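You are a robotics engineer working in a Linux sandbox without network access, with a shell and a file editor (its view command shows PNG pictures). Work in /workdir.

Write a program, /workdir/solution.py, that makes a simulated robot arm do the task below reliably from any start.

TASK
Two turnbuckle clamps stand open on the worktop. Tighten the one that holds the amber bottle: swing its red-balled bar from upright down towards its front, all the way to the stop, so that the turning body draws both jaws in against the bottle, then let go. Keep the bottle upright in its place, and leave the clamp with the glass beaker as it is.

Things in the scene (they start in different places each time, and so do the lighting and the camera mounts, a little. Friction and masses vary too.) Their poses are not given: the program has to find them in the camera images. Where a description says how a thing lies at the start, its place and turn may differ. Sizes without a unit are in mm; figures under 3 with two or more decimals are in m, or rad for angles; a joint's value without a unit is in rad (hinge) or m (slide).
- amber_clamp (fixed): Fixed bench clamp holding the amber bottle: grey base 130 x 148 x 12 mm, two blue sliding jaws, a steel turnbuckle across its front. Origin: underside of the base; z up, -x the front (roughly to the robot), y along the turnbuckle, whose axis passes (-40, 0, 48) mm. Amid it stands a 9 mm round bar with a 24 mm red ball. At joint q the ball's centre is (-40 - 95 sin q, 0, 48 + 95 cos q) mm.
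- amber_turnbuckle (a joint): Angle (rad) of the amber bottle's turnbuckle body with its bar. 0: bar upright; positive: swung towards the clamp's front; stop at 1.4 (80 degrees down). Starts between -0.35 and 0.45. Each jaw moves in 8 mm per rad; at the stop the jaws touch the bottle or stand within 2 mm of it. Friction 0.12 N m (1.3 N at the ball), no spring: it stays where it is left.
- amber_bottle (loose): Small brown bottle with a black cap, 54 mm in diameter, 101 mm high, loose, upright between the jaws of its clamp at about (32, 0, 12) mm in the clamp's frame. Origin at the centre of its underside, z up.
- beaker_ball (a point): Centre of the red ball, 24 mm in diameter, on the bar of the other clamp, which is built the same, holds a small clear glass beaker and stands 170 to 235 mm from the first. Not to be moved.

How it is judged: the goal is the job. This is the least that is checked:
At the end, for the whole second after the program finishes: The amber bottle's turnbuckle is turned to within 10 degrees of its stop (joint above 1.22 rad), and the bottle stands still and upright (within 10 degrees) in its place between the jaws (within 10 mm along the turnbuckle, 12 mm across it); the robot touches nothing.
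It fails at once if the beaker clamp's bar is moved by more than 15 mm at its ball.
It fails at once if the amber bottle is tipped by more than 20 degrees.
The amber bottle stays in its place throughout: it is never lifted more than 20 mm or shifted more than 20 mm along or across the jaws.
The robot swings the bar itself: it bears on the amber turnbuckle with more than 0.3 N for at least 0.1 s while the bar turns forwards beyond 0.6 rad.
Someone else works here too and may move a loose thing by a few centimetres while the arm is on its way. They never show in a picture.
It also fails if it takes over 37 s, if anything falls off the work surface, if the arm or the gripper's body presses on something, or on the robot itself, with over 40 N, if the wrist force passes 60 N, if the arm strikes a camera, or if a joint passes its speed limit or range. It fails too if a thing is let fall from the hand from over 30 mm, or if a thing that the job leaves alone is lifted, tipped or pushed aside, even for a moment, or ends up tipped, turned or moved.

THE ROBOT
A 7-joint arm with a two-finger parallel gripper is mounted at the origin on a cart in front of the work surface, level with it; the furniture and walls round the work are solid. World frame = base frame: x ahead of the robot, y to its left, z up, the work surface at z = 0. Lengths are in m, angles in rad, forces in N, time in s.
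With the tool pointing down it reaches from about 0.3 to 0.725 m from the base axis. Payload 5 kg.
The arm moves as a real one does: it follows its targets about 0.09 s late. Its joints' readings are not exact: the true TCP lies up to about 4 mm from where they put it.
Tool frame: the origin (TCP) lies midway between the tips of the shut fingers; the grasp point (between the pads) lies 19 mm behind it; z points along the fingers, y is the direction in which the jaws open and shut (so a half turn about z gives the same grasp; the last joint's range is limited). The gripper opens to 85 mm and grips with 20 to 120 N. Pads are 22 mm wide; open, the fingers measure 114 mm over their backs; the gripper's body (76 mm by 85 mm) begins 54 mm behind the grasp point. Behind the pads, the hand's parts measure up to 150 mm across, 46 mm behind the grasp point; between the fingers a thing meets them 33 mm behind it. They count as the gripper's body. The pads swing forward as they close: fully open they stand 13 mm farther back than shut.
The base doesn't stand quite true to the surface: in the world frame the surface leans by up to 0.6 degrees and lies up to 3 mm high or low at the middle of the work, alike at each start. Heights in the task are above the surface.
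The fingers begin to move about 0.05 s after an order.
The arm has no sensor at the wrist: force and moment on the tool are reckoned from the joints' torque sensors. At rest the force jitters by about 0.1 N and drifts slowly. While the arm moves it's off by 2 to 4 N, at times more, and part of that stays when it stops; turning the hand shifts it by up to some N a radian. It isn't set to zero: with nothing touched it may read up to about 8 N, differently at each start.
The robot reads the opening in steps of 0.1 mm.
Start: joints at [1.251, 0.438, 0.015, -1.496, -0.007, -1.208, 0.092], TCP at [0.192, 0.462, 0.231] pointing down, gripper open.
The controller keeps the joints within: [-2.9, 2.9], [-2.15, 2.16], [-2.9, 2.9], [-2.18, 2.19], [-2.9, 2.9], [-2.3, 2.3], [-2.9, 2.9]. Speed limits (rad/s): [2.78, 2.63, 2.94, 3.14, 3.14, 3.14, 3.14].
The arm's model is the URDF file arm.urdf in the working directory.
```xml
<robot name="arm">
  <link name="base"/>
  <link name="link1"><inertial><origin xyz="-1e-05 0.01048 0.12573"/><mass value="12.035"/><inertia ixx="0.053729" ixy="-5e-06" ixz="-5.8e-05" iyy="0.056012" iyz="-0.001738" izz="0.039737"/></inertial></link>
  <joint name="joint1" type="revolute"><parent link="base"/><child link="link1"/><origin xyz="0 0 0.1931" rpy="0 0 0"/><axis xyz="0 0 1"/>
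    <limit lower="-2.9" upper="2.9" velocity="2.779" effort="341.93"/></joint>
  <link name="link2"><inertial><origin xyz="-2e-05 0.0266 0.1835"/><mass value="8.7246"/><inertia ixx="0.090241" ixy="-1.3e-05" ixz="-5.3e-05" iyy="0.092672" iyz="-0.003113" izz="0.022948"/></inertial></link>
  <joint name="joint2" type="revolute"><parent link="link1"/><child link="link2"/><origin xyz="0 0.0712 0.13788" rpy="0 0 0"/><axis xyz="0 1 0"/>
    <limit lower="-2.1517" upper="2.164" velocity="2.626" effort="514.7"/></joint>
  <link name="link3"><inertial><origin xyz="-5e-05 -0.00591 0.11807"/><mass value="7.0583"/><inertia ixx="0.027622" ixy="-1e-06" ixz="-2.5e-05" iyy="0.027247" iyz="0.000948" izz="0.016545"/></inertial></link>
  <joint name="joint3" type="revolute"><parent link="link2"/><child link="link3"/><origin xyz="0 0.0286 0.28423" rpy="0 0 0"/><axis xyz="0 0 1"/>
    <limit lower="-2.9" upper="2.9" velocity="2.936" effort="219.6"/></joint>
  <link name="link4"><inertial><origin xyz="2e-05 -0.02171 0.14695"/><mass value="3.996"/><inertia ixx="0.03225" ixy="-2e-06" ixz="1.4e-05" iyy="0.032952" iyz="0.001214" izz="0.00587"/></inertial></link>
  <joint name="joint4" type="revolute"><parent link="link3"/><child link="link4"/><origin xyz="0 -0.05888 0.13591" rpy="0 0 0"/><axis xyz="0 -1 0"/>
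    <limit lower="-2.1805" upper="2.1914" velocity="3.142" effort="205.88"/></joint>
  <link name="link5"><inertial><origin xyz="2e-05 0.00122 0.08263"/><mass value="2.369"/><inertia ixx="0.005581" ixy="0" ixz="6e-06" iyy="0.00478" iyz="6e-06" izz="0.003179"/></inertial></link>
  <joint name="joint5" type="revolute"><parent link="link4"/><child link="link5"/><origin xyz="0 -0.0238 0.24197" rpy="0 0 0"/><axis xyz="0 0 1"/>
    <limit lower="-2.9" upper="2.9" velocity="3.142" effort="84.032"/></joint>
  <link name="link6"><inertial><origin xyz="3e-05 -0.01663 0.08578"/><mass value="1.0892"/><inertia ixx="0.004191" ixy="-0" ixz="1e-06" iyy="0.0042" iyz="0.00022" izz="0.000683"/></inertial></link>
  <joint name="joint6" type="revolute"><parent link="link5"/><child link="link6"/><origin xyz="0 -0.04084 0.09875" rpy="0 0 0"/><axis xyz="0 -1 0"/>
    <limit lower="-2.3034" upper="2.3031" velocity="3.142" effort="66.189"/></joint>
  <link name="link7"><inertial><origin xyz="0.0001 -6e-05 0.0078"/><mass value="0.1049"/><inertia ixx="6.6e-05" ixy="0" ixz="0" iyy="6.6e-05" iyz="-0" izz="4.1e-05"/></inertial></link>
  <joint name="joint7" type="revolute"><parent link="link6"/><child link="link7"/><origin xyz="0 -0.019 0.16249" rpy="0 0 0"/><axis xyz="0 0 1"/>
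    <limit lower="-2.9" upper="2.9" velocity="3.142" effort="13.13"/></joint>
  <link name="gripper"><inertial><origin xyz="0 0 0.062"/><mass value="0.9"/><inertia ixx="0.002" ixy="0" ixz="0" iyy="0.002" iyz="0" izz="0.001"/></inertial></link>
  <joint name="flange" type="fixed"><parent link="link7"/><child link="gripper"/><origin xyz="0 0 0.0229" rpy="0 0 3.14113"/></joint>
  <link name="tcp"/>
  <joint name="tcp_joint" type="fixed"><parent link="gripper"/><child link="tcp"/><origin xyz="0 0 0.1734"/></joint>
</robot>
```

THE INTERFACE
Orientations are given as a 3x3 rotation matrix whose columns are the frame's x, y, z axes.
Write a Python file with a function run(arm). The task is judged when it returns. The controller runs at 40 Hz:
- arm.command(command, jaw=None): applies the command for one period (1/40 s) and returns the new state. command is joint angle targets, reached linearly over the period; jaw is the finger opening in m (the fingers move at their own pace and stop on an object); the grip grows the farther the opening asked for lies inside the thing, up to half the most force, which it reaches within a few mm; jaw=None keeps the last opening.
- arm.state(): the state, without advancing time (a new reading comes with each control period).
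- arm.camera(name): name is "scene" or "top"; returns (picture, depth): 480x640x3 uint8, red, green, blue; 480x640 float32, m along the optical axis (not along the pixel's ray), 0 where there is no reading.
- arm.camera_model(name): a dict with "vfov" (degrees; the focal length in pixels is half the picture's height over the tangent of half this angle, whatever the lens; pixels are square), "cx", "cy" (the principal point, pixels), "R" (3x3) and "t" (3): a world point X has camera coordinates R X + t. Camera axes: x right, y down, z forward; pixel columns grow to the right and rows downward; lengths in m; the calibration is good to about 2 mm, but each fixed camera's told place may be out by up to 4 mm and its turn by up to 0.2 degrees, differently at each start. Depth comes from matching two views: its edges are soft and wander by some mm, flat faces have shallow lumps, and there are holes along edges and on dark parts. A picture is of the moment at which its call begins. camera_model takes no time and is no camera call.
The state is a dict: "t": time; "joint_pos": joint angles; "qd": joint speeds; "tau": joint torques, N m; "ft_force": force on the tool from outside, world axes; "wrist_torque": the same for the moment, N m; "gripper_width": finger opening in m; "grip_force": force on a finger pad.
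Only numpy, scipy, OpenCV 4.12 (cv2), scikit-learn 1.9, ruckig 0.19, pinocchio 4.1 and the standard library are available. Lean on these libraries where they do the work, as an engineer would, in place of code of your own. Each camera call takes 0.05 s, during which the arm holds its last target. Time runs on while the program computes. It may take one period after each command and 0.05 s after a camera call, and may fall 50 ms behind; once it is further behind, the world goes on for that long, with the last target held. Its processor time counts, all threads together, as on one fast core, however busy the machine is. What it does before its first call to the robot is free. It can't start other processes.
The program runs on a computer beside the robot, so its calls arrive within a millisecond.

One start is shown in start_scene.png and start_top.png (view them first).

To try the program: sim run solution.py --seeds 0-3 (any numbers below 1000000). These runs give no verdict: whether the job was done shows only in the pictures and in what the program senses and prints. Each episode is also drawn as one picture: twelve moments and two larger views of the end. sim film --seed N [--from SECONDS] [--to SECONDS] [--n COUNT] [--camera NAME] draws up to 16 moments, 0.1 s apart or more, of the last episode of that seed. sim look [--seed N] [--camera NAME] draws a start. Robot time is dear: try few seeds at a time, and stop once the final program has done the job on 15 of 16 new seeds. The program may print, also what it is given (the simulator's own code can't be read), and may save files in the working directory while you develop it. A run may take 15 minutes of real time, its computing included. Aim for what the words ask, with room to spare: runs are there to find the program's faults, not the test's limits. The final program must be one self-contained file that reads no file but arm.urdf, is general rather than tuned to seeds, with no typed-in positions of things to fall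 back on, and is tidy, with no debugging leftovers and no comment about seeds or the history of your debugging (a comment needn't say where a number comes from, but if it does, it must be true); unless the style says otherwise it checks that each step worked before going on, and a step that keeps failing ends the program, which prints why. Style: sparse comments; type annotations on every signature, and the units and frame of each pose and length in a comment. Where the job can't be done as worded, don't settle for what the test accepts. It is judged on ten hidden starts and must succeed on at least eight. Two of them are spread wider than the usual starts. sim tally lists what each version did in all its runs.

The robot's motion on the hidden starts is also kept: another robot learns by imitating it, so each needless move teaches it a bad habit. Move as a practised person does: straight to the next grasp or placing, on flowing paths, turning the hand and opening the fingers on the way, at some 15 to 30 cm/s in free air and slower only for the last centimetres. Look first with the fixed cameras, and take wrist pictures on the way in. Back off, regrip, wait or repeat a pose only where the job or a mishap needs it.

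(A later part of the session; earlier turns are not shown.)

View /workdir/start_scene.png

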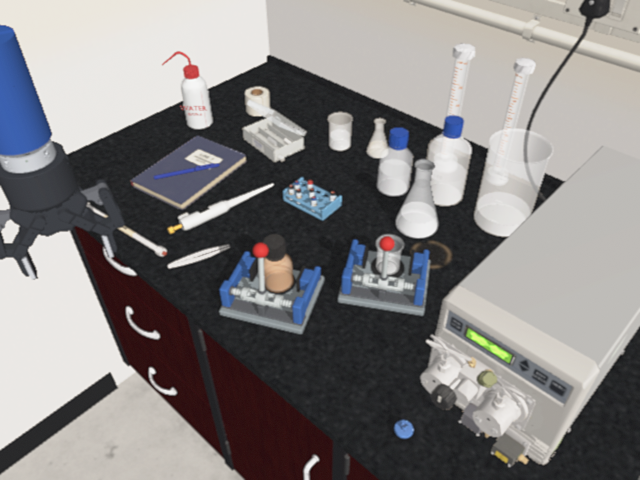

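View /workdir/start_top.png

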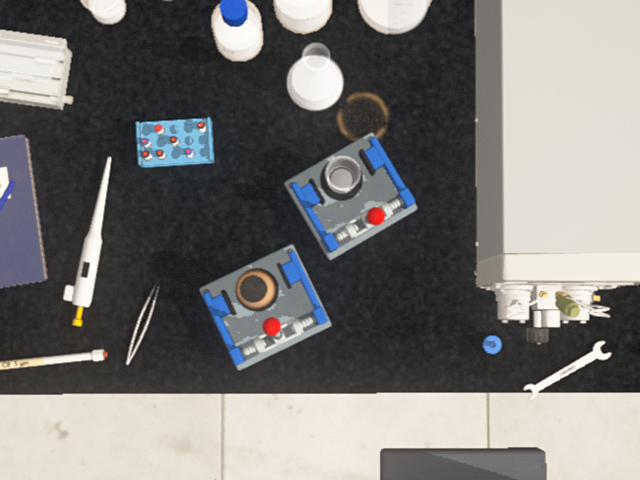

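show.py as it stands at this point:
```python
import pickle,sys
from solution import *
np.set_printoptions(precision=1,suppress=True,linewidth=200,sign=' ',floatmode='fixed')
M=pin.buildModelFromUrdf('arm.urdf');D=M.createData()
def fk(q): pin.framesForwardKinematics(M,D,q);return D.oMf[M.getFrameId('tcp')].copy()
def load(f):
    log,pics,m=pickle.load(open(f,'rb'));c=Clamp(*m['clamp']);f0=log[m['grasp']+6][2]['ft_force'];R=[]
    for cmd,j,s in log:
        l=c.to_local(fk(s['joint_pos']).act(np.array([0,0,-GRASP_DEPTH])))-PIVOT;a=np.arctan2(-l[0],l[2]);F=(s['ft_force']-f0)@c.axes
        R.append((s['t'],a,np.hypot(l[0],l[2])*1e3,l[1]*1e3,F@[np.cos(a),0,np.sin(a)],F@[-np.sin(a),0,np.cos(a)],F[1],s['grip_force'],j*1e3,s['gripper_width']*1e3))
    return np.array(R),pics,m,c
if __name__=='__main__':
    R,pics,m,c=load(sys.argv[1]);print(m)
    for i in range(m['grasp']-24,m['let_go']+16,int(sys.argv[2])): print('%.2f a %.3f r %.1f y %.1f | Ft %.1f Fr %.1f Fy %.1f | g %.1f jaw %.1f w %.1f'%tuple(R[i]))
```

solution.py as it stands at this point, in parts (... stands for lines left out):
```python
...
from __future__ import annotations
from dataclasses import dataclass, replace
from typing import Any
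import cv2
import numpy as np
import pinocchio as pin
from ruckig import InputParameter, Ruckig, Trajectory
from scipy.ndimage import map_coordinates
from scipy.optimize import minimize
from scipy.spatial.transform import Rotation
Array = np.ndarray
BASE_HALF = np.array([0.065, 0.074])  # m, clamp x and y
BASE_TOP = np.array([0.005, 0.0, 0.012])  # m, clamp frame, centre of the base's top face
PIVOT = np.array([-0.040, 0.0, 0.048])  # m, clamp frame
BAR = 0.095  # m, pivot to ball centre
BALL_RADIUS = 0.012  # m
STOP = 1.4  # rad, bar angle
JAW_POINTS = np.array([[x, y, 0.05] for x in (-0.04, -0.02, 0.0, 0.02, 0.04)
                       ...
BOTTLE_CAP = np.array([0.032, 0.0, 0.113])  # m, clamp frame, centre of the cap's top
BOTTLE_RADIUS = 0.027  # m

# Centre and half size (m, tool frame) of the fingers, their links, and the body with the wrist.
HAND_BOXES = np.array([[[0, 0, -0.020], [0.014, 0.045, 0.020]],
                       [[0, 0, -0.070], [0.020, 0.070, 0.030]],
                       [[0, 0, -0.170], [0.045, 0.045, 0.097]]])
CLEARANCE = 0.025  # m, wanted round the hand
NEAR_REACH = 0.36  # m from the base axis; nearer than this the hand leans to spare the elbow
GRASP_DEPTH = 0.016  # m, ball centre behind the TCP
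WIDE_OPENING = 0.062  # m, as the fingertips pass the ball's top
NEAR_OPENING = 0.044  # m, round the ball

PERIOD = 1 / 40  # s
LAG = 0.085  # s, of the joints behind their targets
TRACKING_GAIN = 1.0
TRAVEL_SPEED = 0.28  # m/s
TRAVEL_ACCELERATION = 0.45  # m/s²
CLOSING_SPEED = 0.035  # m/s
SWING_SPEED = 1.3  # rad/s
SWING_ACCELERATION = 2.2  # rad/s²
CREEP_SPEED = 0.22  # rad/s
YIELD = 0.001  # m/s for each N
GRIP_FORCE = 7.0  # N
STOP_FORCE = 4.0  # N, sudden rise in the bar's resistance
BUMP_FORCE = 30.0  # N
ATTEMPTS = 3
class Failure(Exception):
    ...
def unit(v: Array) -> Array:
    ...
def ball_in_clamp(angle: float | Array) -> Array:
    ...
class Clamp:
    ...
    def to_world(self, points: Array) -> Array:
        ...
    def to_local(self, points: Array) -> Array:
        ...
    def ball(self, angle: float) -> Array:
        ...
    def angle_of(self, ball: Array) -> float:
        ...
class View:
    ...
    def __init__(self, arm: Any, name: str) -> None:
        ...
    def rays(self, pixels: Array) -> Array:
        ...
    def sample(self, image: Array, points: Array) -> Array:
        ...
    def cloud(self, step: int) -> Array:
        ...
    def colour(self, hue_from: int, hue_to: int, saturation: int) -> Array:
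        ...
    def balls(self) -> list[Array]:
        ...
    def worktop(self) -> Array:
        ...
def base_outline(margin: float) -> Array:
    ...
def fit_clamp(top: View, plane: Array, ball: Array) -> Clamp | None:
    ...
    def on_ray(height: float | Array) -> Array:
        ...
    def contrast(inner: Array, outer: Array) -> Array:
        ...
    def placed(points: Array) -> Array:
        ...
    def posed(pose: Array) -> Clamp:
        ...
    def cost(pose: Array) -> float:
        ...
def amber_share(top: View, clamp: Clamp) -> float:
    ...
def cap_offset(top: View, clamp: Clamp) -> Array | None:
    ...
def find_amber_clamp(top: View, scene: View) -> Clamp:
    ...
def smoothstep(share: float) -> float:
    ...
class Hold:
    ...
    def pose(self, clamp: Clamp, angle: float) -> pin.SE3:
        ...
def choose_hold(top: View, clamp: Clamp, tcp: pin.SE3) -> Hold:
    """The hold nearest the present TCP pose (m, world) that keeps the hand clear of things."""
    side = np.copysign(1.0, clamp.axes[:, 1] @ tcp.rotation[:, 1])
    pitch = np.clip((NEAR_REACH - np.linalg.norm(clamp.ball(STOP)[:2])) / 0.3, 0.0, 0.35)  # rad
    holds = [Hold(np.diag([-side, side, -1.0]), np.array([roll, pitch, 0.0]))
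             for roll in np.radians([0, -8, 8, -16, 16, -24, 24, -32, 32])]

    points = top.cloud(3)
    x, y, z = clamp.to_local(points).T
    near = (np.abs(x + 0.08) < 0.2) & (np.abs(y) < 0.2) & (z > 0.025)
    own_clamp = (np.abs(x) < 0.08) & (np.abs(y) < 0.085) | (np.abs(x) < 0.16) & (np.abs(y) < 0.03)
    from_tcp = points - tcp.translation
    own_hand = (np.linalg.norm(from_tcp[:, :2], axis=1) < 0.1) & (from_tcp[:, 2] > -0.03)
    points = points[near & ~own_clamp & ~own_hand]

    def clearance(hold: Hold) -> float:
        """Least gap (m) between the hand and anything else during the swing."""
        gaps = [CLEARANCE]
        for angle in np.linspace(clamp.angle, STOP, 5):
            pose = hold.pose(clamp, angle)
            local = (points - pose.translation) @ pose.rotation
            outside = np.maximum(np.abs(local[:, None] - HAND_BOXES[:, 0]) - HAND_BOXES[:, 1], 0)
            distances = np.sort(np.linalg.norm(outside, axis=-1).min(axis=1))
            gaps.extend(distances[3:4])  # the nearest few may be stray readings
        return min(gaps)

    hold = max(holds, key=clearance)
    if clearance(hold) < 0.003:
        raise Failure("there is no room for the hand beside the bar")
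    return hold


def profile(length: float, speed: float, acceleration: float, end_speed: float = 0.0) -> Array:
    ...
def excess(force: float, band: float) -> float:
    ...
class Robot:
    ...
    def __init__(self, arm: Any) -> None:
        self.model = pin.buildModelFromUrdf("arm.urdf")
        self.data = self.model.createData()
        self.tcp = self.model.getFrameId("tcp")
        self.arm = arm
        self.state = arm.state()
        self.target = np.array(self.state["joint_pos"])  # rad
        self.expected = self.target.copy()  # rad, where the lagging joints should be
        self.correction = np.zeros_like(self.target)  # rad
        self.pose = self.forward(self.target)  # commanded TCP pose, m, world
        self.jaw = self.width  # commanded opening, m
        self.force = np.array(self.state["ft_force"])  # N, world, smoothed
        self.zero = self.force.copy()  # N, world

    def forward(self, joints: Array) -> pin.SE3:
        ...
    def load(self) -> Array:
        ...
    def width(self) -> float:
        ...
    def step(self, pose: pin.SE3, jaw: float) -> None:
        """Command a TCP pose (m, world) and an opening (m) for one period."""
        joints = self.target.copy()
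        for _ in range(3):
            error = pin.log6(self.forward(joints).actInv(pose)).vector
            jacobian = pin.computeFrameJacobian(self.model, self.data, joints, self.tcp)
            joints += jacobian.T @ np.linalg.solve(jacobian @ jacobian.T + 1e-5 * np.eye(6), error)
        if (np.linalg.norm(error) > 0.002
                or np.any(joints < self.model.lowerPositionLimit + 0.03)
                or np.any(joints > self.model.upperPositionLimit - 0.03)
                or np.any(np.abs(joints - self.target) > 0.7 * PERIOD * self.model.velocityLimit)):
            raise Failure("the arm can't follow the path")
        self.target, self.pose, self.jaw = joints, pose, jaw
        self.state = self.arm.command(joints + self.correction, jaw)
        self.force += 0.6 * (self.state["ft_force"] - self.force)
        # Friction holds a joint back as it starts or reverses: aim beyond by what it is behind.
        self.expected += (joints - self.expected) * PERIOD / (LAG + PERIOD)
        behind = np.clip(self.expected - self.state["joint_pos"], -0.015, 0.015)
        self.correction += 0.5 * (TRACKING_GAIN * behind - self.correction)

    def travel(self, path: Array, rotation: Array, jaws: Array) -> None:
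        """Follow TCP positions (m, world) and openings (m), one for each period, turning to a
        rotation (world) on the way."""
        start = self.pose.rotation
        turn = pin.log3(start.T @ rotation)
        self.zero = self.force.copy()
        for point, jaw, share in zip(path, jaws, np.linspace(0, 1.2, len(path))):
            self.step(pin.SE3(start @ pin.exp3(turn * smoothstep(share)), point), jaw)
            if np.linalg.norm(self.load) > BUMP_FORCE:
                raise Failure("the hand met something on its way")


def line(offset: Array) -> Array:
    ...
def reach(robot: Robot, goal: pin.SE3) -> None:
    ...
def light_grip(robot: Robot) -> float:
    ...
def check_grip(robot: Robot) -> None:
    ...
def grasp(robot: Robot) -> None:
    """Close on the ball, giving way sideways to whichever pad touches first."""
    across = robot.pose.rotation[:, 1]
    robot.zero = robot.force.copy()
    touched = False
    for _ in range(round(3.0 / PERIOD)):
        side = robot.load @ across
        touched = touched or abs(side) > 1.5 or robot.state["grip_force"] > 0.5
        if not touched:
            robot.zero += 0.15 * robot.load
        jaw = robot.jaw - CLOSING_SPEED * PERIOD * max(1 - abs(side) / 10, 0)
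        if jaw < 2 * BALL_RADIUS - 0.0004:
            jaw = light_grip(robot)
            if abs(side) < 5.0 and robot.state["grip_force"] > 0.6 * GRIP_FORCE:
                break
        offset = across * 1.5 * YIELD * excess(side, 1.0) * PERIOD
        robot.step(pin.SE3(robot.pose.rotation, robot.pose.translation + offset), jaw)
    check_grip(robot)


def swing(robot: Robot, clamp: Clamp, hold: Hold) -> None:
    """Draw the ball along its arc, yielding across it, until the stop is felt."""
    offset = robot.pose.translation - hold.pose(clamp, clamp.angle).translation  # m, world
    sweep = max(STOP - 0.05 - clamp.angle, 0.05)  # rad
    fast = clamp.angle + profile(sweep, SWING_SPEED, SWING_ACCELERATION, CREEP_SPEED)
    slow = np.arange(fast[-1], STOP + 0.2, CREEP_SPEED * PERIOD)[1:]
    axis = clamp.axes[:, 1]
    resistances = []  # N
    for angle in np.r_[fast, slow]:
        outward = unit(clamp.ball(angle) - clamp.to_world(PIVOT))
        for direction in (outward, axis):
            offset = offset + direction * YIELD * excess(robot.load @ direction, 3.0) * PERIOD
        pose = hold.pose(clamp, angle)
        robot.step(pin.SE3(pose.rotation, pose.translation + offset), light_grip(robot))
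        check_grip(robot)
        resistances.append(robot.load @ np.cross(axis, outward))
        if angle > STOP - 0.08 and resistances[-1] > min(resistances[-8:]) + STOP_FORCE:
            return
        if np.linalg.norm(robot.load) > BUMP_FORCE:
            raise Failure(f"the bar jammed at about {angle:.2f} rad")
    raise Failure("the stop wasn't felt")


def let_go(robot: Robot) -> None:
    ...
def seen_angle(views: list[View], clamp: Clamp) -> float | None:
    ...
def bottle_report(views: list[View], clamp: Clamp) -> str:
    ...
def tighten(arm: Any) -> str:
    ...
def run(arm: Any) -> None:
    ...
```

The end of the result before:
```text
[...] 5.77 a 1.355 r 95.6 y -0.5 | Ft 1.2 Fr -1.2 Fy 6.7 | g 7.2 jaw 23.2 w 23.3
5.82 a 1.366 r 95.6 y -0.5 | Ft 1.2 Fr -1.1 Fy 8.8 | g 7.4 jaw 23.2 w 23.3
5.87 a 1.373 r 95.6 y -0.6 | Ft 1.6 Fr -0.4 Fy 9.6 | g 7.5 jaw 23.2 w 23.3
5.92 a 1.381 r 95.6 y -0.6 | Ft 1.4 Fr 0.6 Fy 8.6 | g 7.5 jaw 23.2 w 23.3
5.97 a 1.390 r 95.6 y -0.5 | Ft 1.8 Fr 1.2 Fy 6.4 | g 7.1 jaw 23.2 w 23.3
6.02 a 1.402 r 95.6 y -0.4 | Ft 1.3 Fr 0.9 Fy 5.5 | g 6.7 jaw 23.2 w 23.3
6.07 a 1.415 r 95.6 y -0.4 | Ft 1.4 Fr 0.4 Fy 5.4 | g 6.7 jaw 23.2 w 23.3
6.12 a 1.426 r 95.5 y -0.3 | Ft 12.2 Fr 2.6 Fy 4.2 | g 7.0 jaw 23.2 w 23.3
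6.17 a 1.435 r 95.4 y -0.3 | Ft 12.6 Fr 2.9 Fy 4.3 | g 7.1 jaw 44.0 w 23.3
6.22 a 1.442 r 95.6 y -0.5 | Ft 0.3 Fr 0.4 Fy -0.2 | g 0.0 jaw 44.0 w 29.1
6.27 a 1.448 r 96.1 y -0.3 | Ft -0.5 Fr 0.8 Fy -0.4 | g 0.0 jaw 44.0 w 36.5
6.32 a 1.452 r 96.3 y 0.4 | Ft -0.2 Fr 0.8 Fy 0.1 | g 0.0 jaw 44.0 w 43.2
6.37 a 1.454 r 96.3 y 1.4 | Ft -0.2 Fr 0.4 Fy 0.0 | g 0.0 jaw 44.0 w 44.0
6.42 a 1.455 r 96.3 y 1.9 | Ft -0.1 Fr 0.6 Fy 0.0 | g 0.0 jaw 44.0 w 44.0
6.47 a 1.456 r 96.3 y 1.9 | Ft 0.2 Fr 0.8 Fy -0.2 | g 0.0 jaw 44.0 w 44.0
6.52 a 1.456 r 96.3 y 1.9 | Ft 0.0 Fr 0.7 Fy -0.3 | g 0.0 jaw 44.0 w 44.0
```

```bash
cd /workdir; cat > id.py <<'E'
import pickle,glob,numpy as np
from scipy.optimize import least_squares
np.set_printoptions(precision=4,suppress=True,linewidth=200)
log,_,m=pickle.load(open(sorted(glob.glob('logs/*'))[0],'rb'))
c=np.array([l[0] for l in log]);q=np.array([l[2]['joint_pos'] for l in log])
for j in (0,1,3,5):
    dc=np.diff(c[:,j]);dq=np.diff(q[:,j]);N=len(dq)
    idx=[i for i in range(8,N) if np.abs(dq[i-4:i+1]).min()>5e-4 and abs(np.sign(dq[i-4:i+1]).sum())==5]
    A=np.array([np.r_[dq[i-3:i][::-1],dc[i-4:i+1][::-1]] for i in idx]);x=np.linalg.lstsq(A,dq[idx],rcond=1e-4)[0]
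    from scipy.signal import lfilter,freqz
    b,a=x[3:],np.r_[1,-x[:3]];print(j,lfilter(b,a,np.ones(16)).round(2))
    w,h=freqz(b,a,[.5,1,2,2.5,3,4,5],fs=40);print('   ',abs(h).round(2),np.degrees(np.unwrap(np.angle(h))).round())
i=m['swing']
for k in range(i-2,i+34): print(k-i,((c[k]-c[i])*1e3)[[0,1,3,5]].round(1),((q[k]-c[i])*1e3)[[0,1,3,5]].round(1))
E
python id.py
```

```text
0 [ 0.11 -0.16  0.17  0.38  0.58  0.75  0.89  1.    1.09  1.14  1.17  1.18  1.17  1.15  1.13  1.1 ]
    [1.04 1.16 1.05 0.82 0.65 0.46 0.38] [ -15.  -35.  -92. -115. -131. -155. -175.]
1 [-0.13 -0.01 -0.02  0.18  0.41  0.63  0.82  0.96  1.07  1.14  1.18  1.2   1.21  1.2   1.18  1.16]
    [1.08 1.25 1.11 0.91 0.75 0.53 0.37] [ -17.  -43. -106. -129. -147. -176. -198.]
3 [ 0.03 -0.02  0.22  0.45  0.66  0.84  0.97  1.06  1.11  1.12  1.11  1.08  1.05  1.02  0.99  0.98]
    [1.01 1.02 1.07 1.03 0.86 0.51 0.34] [ -16.  -32.  -70.  -94. -120. -152. -168.]
5 [0.07 0.3  0.42 0.54 0.67 0.81 0.92 0.99 1.01 1.01 0.99 0.98 0.98 0.99 1.   1.01]
    [0.99 0.94 0.78 0.69 0.59 0.35 0.06] [ -15.  -30.  -57.  -70.  -83. -115.  -89.]
-2 [-0.9 -0.  -0.2  0.2] [-8.  -1.3 -3.4  0.7]
-1 [-0.3  0.  -0.1  0.2] [-7.8 -1.3 -3.4  0.7]
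0 [0. 0. 0. 0.] [-7.5 -1.3 -3.5  0.7]
1 [ 0.1 -0.1  0.  -0.1] [-7.1 -1.3 -3.5  0.7]
2 [ 0.1 -0.2 -0.  -0.1] [-6.9 -1.3 -3.5  0.7]
3 [ 0.1 -0.4 -0.3 -0. ] [-6.6 -1.3 -3.5  0.7]
4 [-0.  -0.7 -0.9  0.2] [-6.4 -1.3 -3.5  0.7]
5 [-0.2 -1.2 -1.9  0.7] [-6.3 -1.3 -3.5  0.7]
6 [-0.3 -1.9 -3.3  1.4] [-6.3 -1.3 -3.5  0.7]
7 [-0.3 -2.8 -5.3  2.4] [-6.3 -1.3 -3.5  0.7]
8 [-0.1 -4.  -7.9  3.7] [-6.3 -1.3 -3.5  0.7]
9 [  0.1  -5.5 -11.2   5.5] [-6.3 -1.3 -3.5  0.8]
10 [  0.5  -7.4 -15.4   7.6] [-6.3 -1.3 -3.6  1.5]
11 [  1.1  -9.6 -20.4   9.9] [-6.3 -1.3 -3.8  2.7]
12 [  1.9 -12.2 -26.1  12.2] [-6.3 -1.4 -4.9  4.4]
13 [  3.  -15.4 -32.3  14.3] [-6.1 -1.4 -7.1  6.9]
14 [  4.4 -19.  -38.6  16.3] [ -5.6  -1.9 -10.5   9.6]
15 [  5.9 -22.8 -44.8  18.4] [ -4.9  -2.8 -15.2  12. ]
16 [  7.6 -26.6 -50.8  21. ] [ -3.8  -4.4 -20.9  14. ]
17 [  9.2 -30.2 -56.8  24.4] [ -2.6  -6.7 -27.4  15.9]
18 [ 10.9 -33.6 -63.   28.6] [ -1.1  -9.5 -34.2  18. ]
19 [ 12.7 -36.7 -69.4  33.5] [  0.5 -12.8 -41.2  21. ]
20 [ 14.5 -39.4 -76.5  38.7] [  2.2 -16.4 -48.2  24.9]
21 [ 16.4 -41.7 -84.4  44.2] [  4.1 -20.2 -55.4  29.3]
22 [ 18.3 -43.9 -93.   50. ] [  6.2 -24.1 -62.7  34. ]
23 [  20.3  -45.8 -102.4   56.1] [  8.4 -28.1 -70.3  39. ]
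24 [  22.4  -47.7 -112.4   62.6] [ 10.8 -32.  -78.2  44.3]
25 [  24.5  -49.6 -123.    69.5] [ 13.1 -35.7 -86.6  50. ]
26 [  26.6  -51.6 -133.9   76.8] [ 15.5 -38.9 -95.5  56.1]
27 [  28.9  -53.7 -144.9   84.4] [  17.9  -41.9 -105.    62.4]
28 [  31.3  -56.1 -156.1   92.2] [  20.2  -44.5 -114.9   68.4]
29 [  33.9  -58.9 -167.3  100.4] [  22.5  -47.  -125.2   74.3]
30 [  36.5  -62.  -178.5  109.1] [  24.9  -49.3 -136.    80.7]
31 [  39.3  -65.2 -189.7  118. ] [  27.2  -51.7 -147.1   87.9]
32 [  42.1  -68.4 -200.6  126.6] [  29.7  -54.1 -158.4   95.9]
33 [  44.8  -71.4 -211.3  134.9] [  32.3  -56.6 -169.9  104.2]
```

```bash
cd /workdir; python - <<'E'
s=open('solution.py').read()
import re
a=s.index("        # Friction holds a joint back");b=s.index("\n    def travel")
s=s[:a]+s[b:]
for l in ["        self.expected = self.target.copy()  # rad, where the lagging joints should be\n","        self.correction = np.zeros_like(self.target)  # rad\n","LAG = 0.085  # s, of the joints behind their targets\n","TRACKING_GAIN = 1.0\n"," + self.correction"]:
    assert l in s; s=s.replace(l,"")
s=s.replace("abs(side) < 5.0 and","abs(side) < 8.0 and").replace("1.5 * YIELD","2 * YIELD").replace("GRASP_DEPTH = 0.016","GRASP_DEPTH = 0.015").replace("+ 0.03)","+ 0.02)").replace("- 0.03)","- 0.02)").replace("STOP - 0.05 - clamp.angle","STOP - 0.03 - clamp.angle")
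open('solution.py','w').write(s)
E
cat > sm.py <<'E'
from show import *
import glob
for f in sorted(glob.glob('logs/*'))[-int(sys.argv[1]):]:
    R,pics,m,c=load(f)
    if 'swing' not in m: print(f,'no swing');continue
    S=R[m['swing']:m['let_go']]
    print(f[-10:],'org',c.origin[:2]*1e3,'q0 %.2f'%c.angle,'lean',np.degrees(m['lean'][:2]),'grasp %.2fs swing %.2fs'%((m['swing']-m['grasp'])/40,len(S)/40),'y %.1f..%.1f'%(S[0,3],S[-1,3]),'r %.1f..%.1f end %.1f'%(S[:,2].min(),S[:,2].max(),S[-1,2]),'a_end %.3f'%S[-1,1],'Fmax',np.abs(R[m['grasp']:m['let_go']+3,4:7]).max(0),'gmin %.1f'%S[:,7].min(),'Ft %.1f'%np.median(S[:,4]))
E
cat solution.py tail.py > dev.py; for s in 50 41 79; do sim run dev.py --seeds $s; done; python sm.py 3; python show.py $(ls logs/* | tail -3 | head -1) 2
```

```text
seed 50: ran (8.2 s, 0.07 s of it while the program computed)
  peaks (forces smoothed over 0.04 s; joint_speed as a share of its limit): {'wrist_N': 27.86, 'joint_speed': 0.27}
  printed:
    Tightened: bar seen at 1.38 rad; the bottle stands in its place.
    logs/1799217964067165004.pkl
seed 50 drawn, picture: /workdir/pics/film_8_50.png
1 run
seed 41: ran (9.02 s, 0.07 s of it while the program computed)
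  peaks (forces smoothed over 0.04 s; joint_speed as a share of its limit): {'wrist_N': 21.64, 'joint_speed': 0.3}
  printed:
    Tightened: bar seen at 1.38 rad; the bottle stands in its place.
    logs/1799217978084451585.pkl
seed 41 drawn, picture: /workdir/pics/film_9_41.png
1 run
seed 79: ran (7.41 s, 0.06 s of it while the program computed)
  peaks (forces smoothed over 0.04 s; joint_speed as a share of its limit): {'wrist_N': 18.51, 'joint_speed': 0.13}
  printed:
    Tightened: stop felt, ball hidden from the cameras; the bottle stands in its place.
    logs/1799217990133569144.pkl
seed 79 drawn, picture: /workdir/pics/film_10_79.png
1 run
165004.pkl org [ 617.4  224.0] q0 0.37 lean [-32.0   0.0] grasp 0.60s swing 1.85s y -1.6..-5.2 r 94.2..98.1 end 97.4 a_end 1.414 Fmax [ 14.5  21.9  19.3] gmin 3.3 Ft 1.4
451585.pkl org [ 598.5  225.5] q0 -0.31 lean [-32.0   0.0] grasp 0.68s swing 2.55s y -0.4..-4.9 r 89.8..97.5 end 97.3 a_end 1.464 Fmax [ 18.0  16.8  16.0] gmin 5.3 Ft 1.4
569144.pkl org [ 433.1  429.7] q0 0.33 lean [ 0.0  0.0] grasp 0.62s swing 2.00s y -0.8..-1.6 r 93.1..95.4 end 94.9 a_end 1.416 Fmax [ 14.6  16.1  13.2] gmin 4.0 Ft 1.9
{'find_amber_clamp': 0, 'clamp': (array([ 0.6,  0.2, -0.0]), array([[ 0.9, -0.5, -0.0],
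       [ 0.5,  0.9, -0.0],
       [ 0.0,  0.0,  1.0]]), 0.3707383478456997), 'choose_hold': 0, 'lean': array([-0.6,  0.0,  0.0]), 'reach': 0, 'grasp': 112, 'swing': 136, 'let_go': 210}
2.40 a 0.270 r 157.5 y 7.8 | Ft -0.9 Fr -0.2 Fy -0.1 | g 0.0 jaw 64.2 w 64.7
2.45 a 0.264 r 148.9 y 3.6 | Ft -0.7 Fr -0.7 Fy 0.3 | g 0.0 jaw 63.7 w 64.2
2.50 a 0.258 r 140.8 y 0.5 | Ft 0.0 Fr 1.0 Fy 0.8 | g 0.0 jaw 63.2 w 63.8
2.55 a 0.260 r 132.8 y -1.8 | Ft 1.0 Fr 0.8 Fy 0.5 | g 0.0 jaw 62.7 w 63.3
2.60 a 0.272 r 125.2 y -3.1 | Ft 0.2 Fr 0.7 Fy 0.3 | g 0.0 jaw 62.2 w 62.8
2.65 a 0.290 r 118.3 y -3.7 | Ft 0.5 Fr -0.2 Fy 0.1 | g 0.0 jaw 60.7 w 62.2
2.70 a 0.309 r 112.2 y -3.8 | Ft 0.1 Fr 0.1 Fy 0.5 | g 0.0 jaw 58.1 w 61.0
2.75 a 0.329 r 107.0 y -3.8 | Ft -0.5 Fr -0.2 Fy 0.8 | g 0.0 jaw 55.6 w 58.4
2.80 a 0.347 r 102.9 y -3.8 | Ft 0.0 Fr -0.6 Fy 1.5 | g 0.0 jaw 53.0 w 55.8
2.85 a 0.360 r 99.9 y -3.9 | Ft 0.5 Fr 0.2 Fy 0.4 | g 0.0 jaw 50.4 w 53.2
2.90 a 0.367 r 98.0 y -3.9 | Ft -0.2 Fr -0.0 Fy 0.7 | g 0.0 jaw 47.9 w 50.7
2.95 a 0.370 r 96.9 y -3.9 | Ft -0.1 Fr 0.4 Fy -0.0 | g 0.0 jaw 45.3 w 48.1
3.00 a 0.370 r 96.5 y -3.8 | Ft 0.1 Fr -0.3 Fy 0.3 | g 0.0 jaw 43.1 w 45.5
3.05 a 0.368 r 96.4 y -3.5 | Ft 0.2 Fr 0.2 Fy 0.0 | g 0.0 jaw 41.4 w 43.3
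3.10 a 0.367 r 96.3 y -2.9 | Ft 0.1 Fr 0.1 Fy -0.1 | g 0.0 jaw 39.7 w 41.7
3.15 a 0.366 r 96.3 y -2.4 | Ft 0.0 Fr 0.0 Fy 0.0 | g 0.0 jaw 37.9 w 39.9
3.20 a 0.365 r 96.2 y -1.9 | Ft -0.2 Fr -0.1 Fy 0.5 | g 0.0 jaw 36.2 w 38.1
3.25 a 0.364 r 96.2 y -1.6 | Ft 0.0 Fr -0.8 Fy 0.2 | g 0.0 jaw 34.5 w 36.4
3.30 a 0.364 r 96.2 y -1.4 | Ft -0.3 Fr -1.0 Fy 0.1 | g 0.0 jaw 32.8 w 34.6
3.35 a 0.364 r 96.2 y -1.3 | Ft 0.0 Fr -1.1 Fy 0.2 | g 0.0 jaw 31.0 w 33.0
3.40 a 0.363 r 96.2 y -1.2 | Ft 0.1 Fr -0.9 Fy 0.2 | g 0.0 jaw 29.3 w 31.2
3.45 a 0.365 r 96.0 y -1.2 | Ft -0.1 Fr -0.7 Fy 0.4 | g 0.0 jaw 27.6 w 29.5
3.50 a 0.367 r 95.7 y -1.2 | Ft 0.5 Fr -0.7 Fy 0.3 | g 0.0 jaw 25.8 w 27.7
3.55 a 0.369 r 95.5 y -1.3 | Ft 1.7 Fr 2.8 Fy -3.1 | g 1.9 jaw 24.1 w 26.1
3.60 a 0.370 r 95.5 y -1.6 | Ft 1.5 Fr 12.4 Fy -13.6 | g 7.6 jaw 23.6 w 24.5
3.65 a 0.370 r 95.5 y -1.6 | Ft 1.4 Fr 15.4 Fy -18.4 | g 10.3 jaw 23.6 w 23.9
3.70 a 0.370 r 95.5 y -1.7 | Ft 1.4 Fr 15.4 Fy -18.6 | g 10.3 jaw 23.6 w 23.8
3.75 a 0.371 r 95.5 y -1.6 | Ft 1.7 Fr 16.3 Fy -18.8 | g 10.4 jaw 23.6 w 23.8
3.80 a 0.379 r 95.4 y -1.7 | Ft 1.9 Fr 19.1 Fy -19.3 | g 10.6 jaw 23.6 w 23.8
3.85 a 0.395 r 95.3 y -1.9 | Ft 2.2 Fr 19.1 Fy -14.7 | g 8.6 jaw 23.6 w 23.8
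3.90 a 0.410 r 94.9 y -2.1 | Ft 2.2 Fr 14.1 Fy -11.7 | g 6.4 jaw 23.6 w 23.8
3.95 a 0.430 r 94.4 y -2.4 | Ft 2.4 Fr 9.9 Fy -8.6 | g 4.6 jaw 23.6 w 23.8
4.00 a 0.456 r 94.2 y -2.6 | Ft 2.3 Fr 6.4 Fy -7.0 | g 3.5 jaw 23.4 w 23.6
4.05 a 0.487 r 94.3 y -2.8 | Ft 1.9 Fr 2.2 Fy -5.7 | g 3.5 jaw 23.3 w 23.5
4.10 a 0.517 r 94.5 y -2.8 | Ft 1.9 Fr -5.4 Fy -5.8 | g 4.6 jaw 23.2 w 23.4
4.15 a 0.543 r 95.0 y -2.8 | Ft 1.8 Fr -11.6 Fy -7.3 | g 6.0 jaw 23.1 w 23.3
4.20 a 0.569 r 96.0 y -2.8 | Ft 1.7 Fr -13.7 Fy -6.9 | g 6.8 jaw 23.1 w 23.3
4.25 a 0.599 r 96.8 y -2.8 | Ft 2.6 Fr -14.1 Fy -6.8 | g 7.2 jaw 23.1 w 23.2
4.30 a 0.639 r 97.2 y -2.8 | Ft 2.7 Fr -9.7 Fy -7.1 | g 7.3 jaw 23.1 w 23.2
4.35 a 0.692 r 97.3 y -2.9 | Ft 2.8 Fr -6.1 Fy -6.9 | g 7.5 jaw 23.1 w 23.2
4.40 a 0.752 r 97.1 y -3.1 | Ft 2.7 Fr -2.6 Fy -7.4 | g 7.6 jaw 23.1 w 23.2
4.45 a 0.817 r 97.1 y -3.3 | Ft 2.0 Fr -1.2 Fy -7.3 | g 7.8 jaw 23.1 w 23.2
4.50 a 0.884 r 97.1 y -3.5 | Ft 1.9 Fr -1.3 Fy -8.3 | g 7.9 jaw 23.2 w 23.2
4.55 a 0.950 r 97.2 y -3.7 | Ft 1.3 Fr -0.1 Fy -9.4 | g 8.0 jaw 23.2 w 23.2
4.60 a 1.013 r 97.4 y -3.8 | Ft 0.6 Fr -0.5 Fy -10.4 | g 7.8 jaw 23.2 w 23.3
4.65 a 1.074 r 97.6 y -4.0 | Ft 0.9 Fr 0.9 Fy -9.8 | g 7.2 jaw 23.3 w 23.3
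4.70 a 1.131 r 97.8 y -4.2 | Ft 1.7 Fr 0.9 Fy -9.2 | g 6.8 jaw 23.3 w 23.3
4.75 a 1.183 r 97.9 y -4.4 | Ft 1.0 Fr 1.7 Fy -7.6 | g 6.6 jaw 23.3 w 23.3
4.80 a 1.230 r 98.0 y -4.6 | Ft 0.4 Fr 2.2 Fy -5.4 | g 6.4 jaw 23.2 w 23.3
4.85 a 1.269 r 98.1 y -4.7 | Ft 1.0 Fr 2.6 Fy -4.2 | g 6.3 jaw 23.2 w 23.3
4.90 a 1.300 r 98.0 y -4.9 | Ft 0.8 Fr 2.6 Fy -1.6 | g 6.2 jaw 23.2 w 23.3
4.95 a 1.322 r 97.8 y -5.1 | Ft 0.5 Fr 5.5 Fy 3.6 | g 6.3 jaw 23.2 w 23.3
5.00 a 1.338 r 97.6 y -5.2 | Ft 0.0 Fr 7.4 Fy 7.8 | g 6.7 jaw 23.1 w 23.3
5.05 a 1.350 r 97.5 y -5.2 | Ft -0.1 Fr 7.2 Fy 7.4 | g 6.8 jaw 23.1 w 23.3
5.10 a 1.359 r 97.5 y -5.1 | Ft 0.2 Fr 6.5 Fy 6.5 | g 6.9 jaw 23.1 w 23.3
5.15 a 1.368 r 97.5 y -5.1 | Ft 0.1 Fr 4.9 Fy 5.4 | g 6.9 jaw 23.1 w 23.3
5.20 a 1.375 r 97.5 y -5.1 | Ft -0.1 Fr 4.2 Fy 4.2 | g 6.9 jaw 23.1 w 23.3
5.25 a 1.383 r 97.5 y -5.0 | Ft 0.0 Fr 3.7 Fy 3.7 | g 6.9 jaw 23.1 w 23.3
5.30 a 1.391 r 97.5 y -5.0 | Ft 0.7 Fr 3.2 Fy 3.5 | g 7.0 jaw 23.1 w 23.3
5.35 a 1.400 r 97.4 y -5.1 | Ft 0.2 Fr 2.4 Fy 3.6 | g 7.0 jaw 23.1 w 23.3
5.40 a 1.410 r 97.4 y -5.1 | Ft 1.5 Fr 2.8 Fy 5.3 | g 7.1 jaw 23.1 w 23.3
5.45 a 1.418 r 97.3 y -5.3 | Ft 12.9 Fr 3.2 Fy 3.8 | g 7.5 jaw 44.0 w 23.3
5.50 a 1.425 r 97.2 y -5.4 | Ft -1.9 Fr -0.3 Fy -0.3 | g 0.0 jaw 44.0 w 25.7
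5.55 a 1.431 r 97.1 y -5.5 | Ft -1.4 Fr -0.9 Fy -0.4 | g 0.0 jaw 44.0 w 32.9
5.60 a 1.434 r 97.3 y -5.6 | Ft -1.2 Fr -0.5 Fy -0.6 | g 0.0 jaw 44.0 w 40.2
5.65 a 1.433 r 97.4 y -5.9 | Ft -1.7 Fr -0.5 Fy -0.3 | g 0.0 jaw 44.0 w 43.9
5.70 a 1.426 r 97.3 y -6.6 | Ft -1.6 Fr -0.5 Fy -0.8 | g 0.0 jaw 44.0 w 44.0
5.75 a 1.420 r 97.3 y -7.3 | Ft -2.3 Fr -0.9 Fy -0.4 | g 0.0 jaw 44.0 w 44.0
5.80 a 1.415 r 97.2 y -7.5 | Ft -2.4 Fr -0.8 Fy -0.2 | g 0.0 jaw 44.0 w 44.0
```

View /workdir/pics/film_8_50.png

View /workdir/pics/film_10_79.png

```bash
cd /workdir; sed 's/^    hold = max(holds, key=clearance)/    print([round(clearance(h)*1e3) for h in holds], points[(points[:,2]>.1)\&(points[:,0]>.5)][:,1].max(), clamp.ball(STOP))\n&/' solution.py > sd.py; cat > c.py <<'E'
from show import *
import glob,sd
class A:
    def __init__(s,p): s.p=p
    def camera(s,n): return s.p[1]
    def camera_model(s,n): return s.p[2]
np.set_printoptions(precision=3)
for f in sorted(glob.glob('logs/*'))[-int(sys.argv[1]):]:
    R,pics,m,c=load(f);top=View(A(pics[0]),'')
    try: sd.choose_hold(top,c,fk(np.array([1.251,0.438,0.015,-1.496,-0.007,-1.208,0.092])))
    except Exception as e: print(e)
    P=top.cloud(1);P=P[(P[:,0]>.52)&(P[:,0]<.56)&(P[:,1]<.15)&(P[:,1]>.05)]
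    print('  wall y by z',[round(P[np.abs(P[:,2]-z)<.01][:,1].mean(),3) for z in (.03,.06,.1,.14,.18)] if len(P) else '')
E
python c.py 4
```

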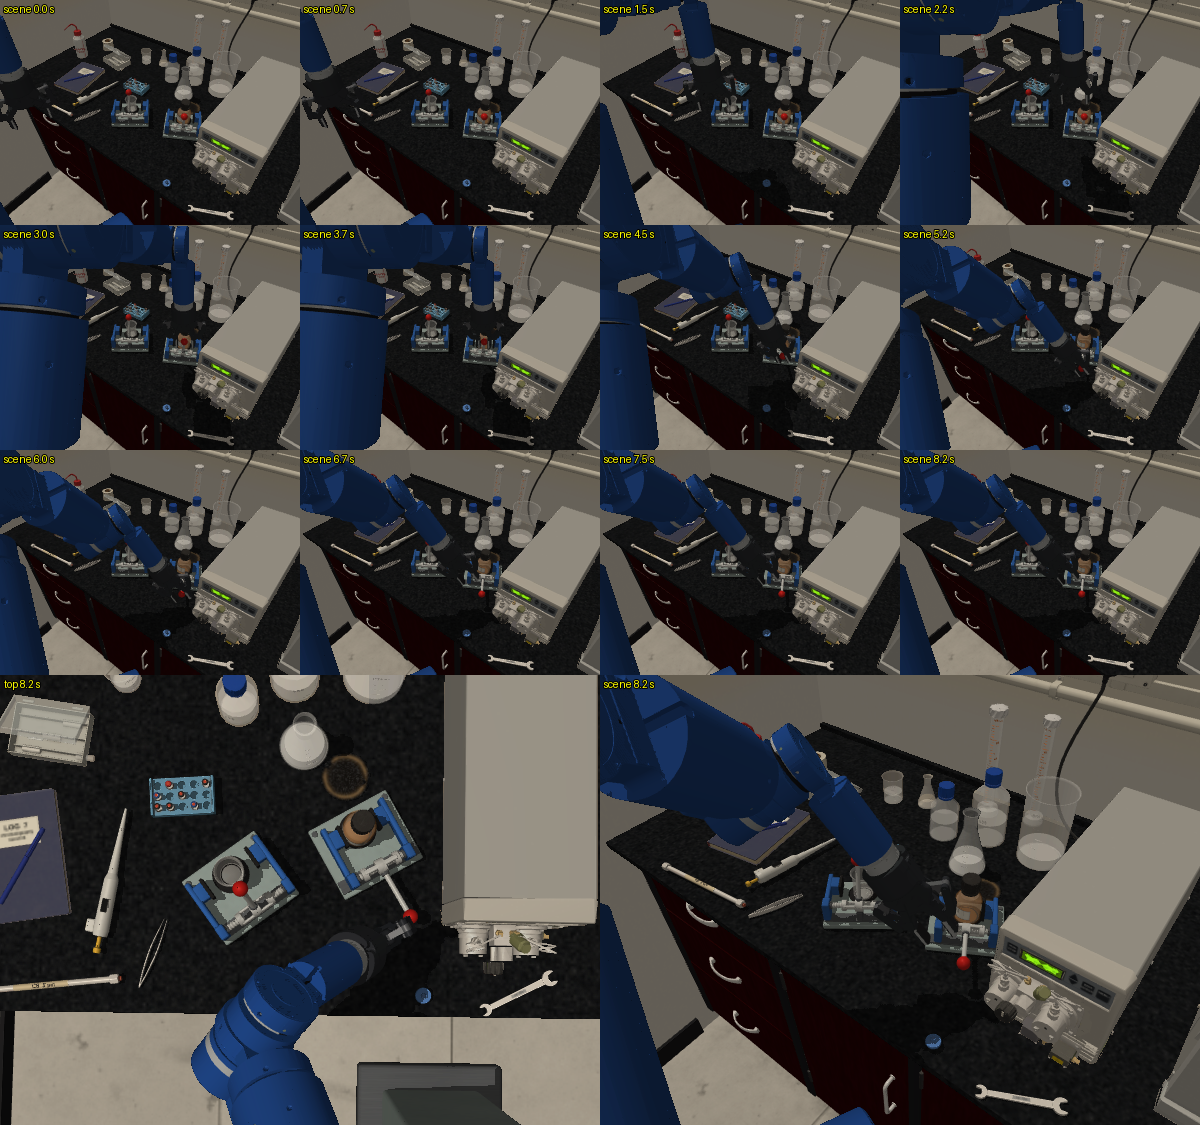

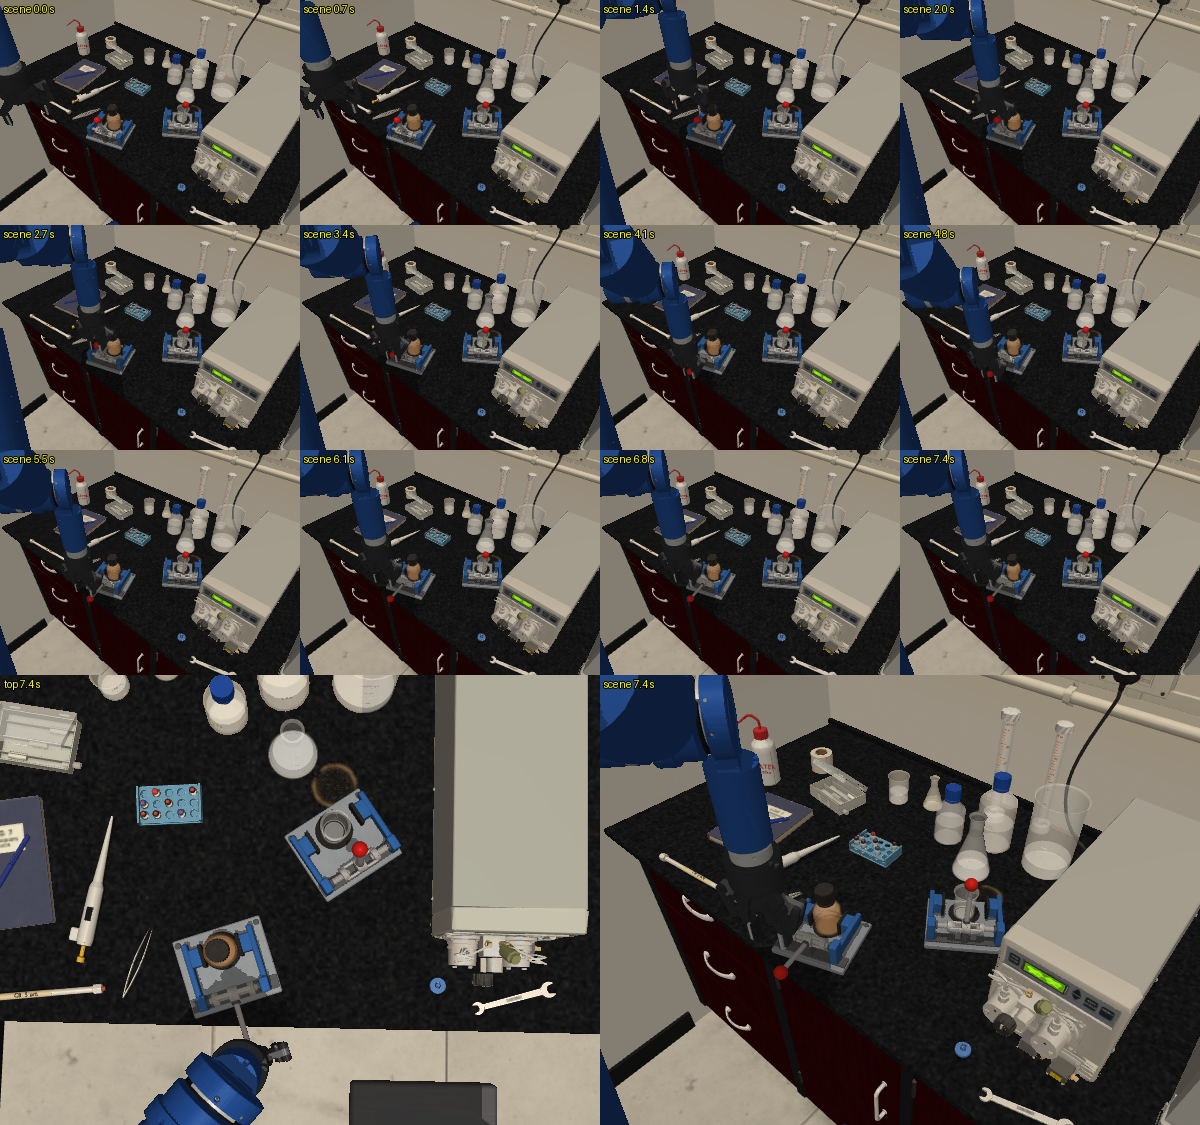

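```text
[25, 25, 24, 25, 14, 25, 0, 25, 0] 0.43309523990444065 [ 0.478  0.203  0.068]
  wall y by z [np.float64(0.099), np.float64(0.099), np.float64(0.099), np.float64(0.1), np.float64(0.101)]
[0, 0, 0, 5, 0, 8, 0, 13, 0] 0.10105808079922704 [ 0.501  0.159  0.063]
  wall y by z [np.float64(0.094), np.float64(0.095), np.float64(0.096), np.float64(0.097), np.float64(0.096)]
[0, 1, 0, 7, 0, 12, 0, 16, 0] 0.10345588270021527 [ 0.480  0.163  0.065]
  wall y by z [np.float64(0.099), np.float64(0.1), np.float64(0.1), np.float64(0.1), np.float64(0.098)]
zero-size array to reduction operation maximum which has no identity
  wall y by z [np.float64(0.103), np.float64(0.103), np.float64(0.103), np.float64(0.104), np.float64(0.104)]
```

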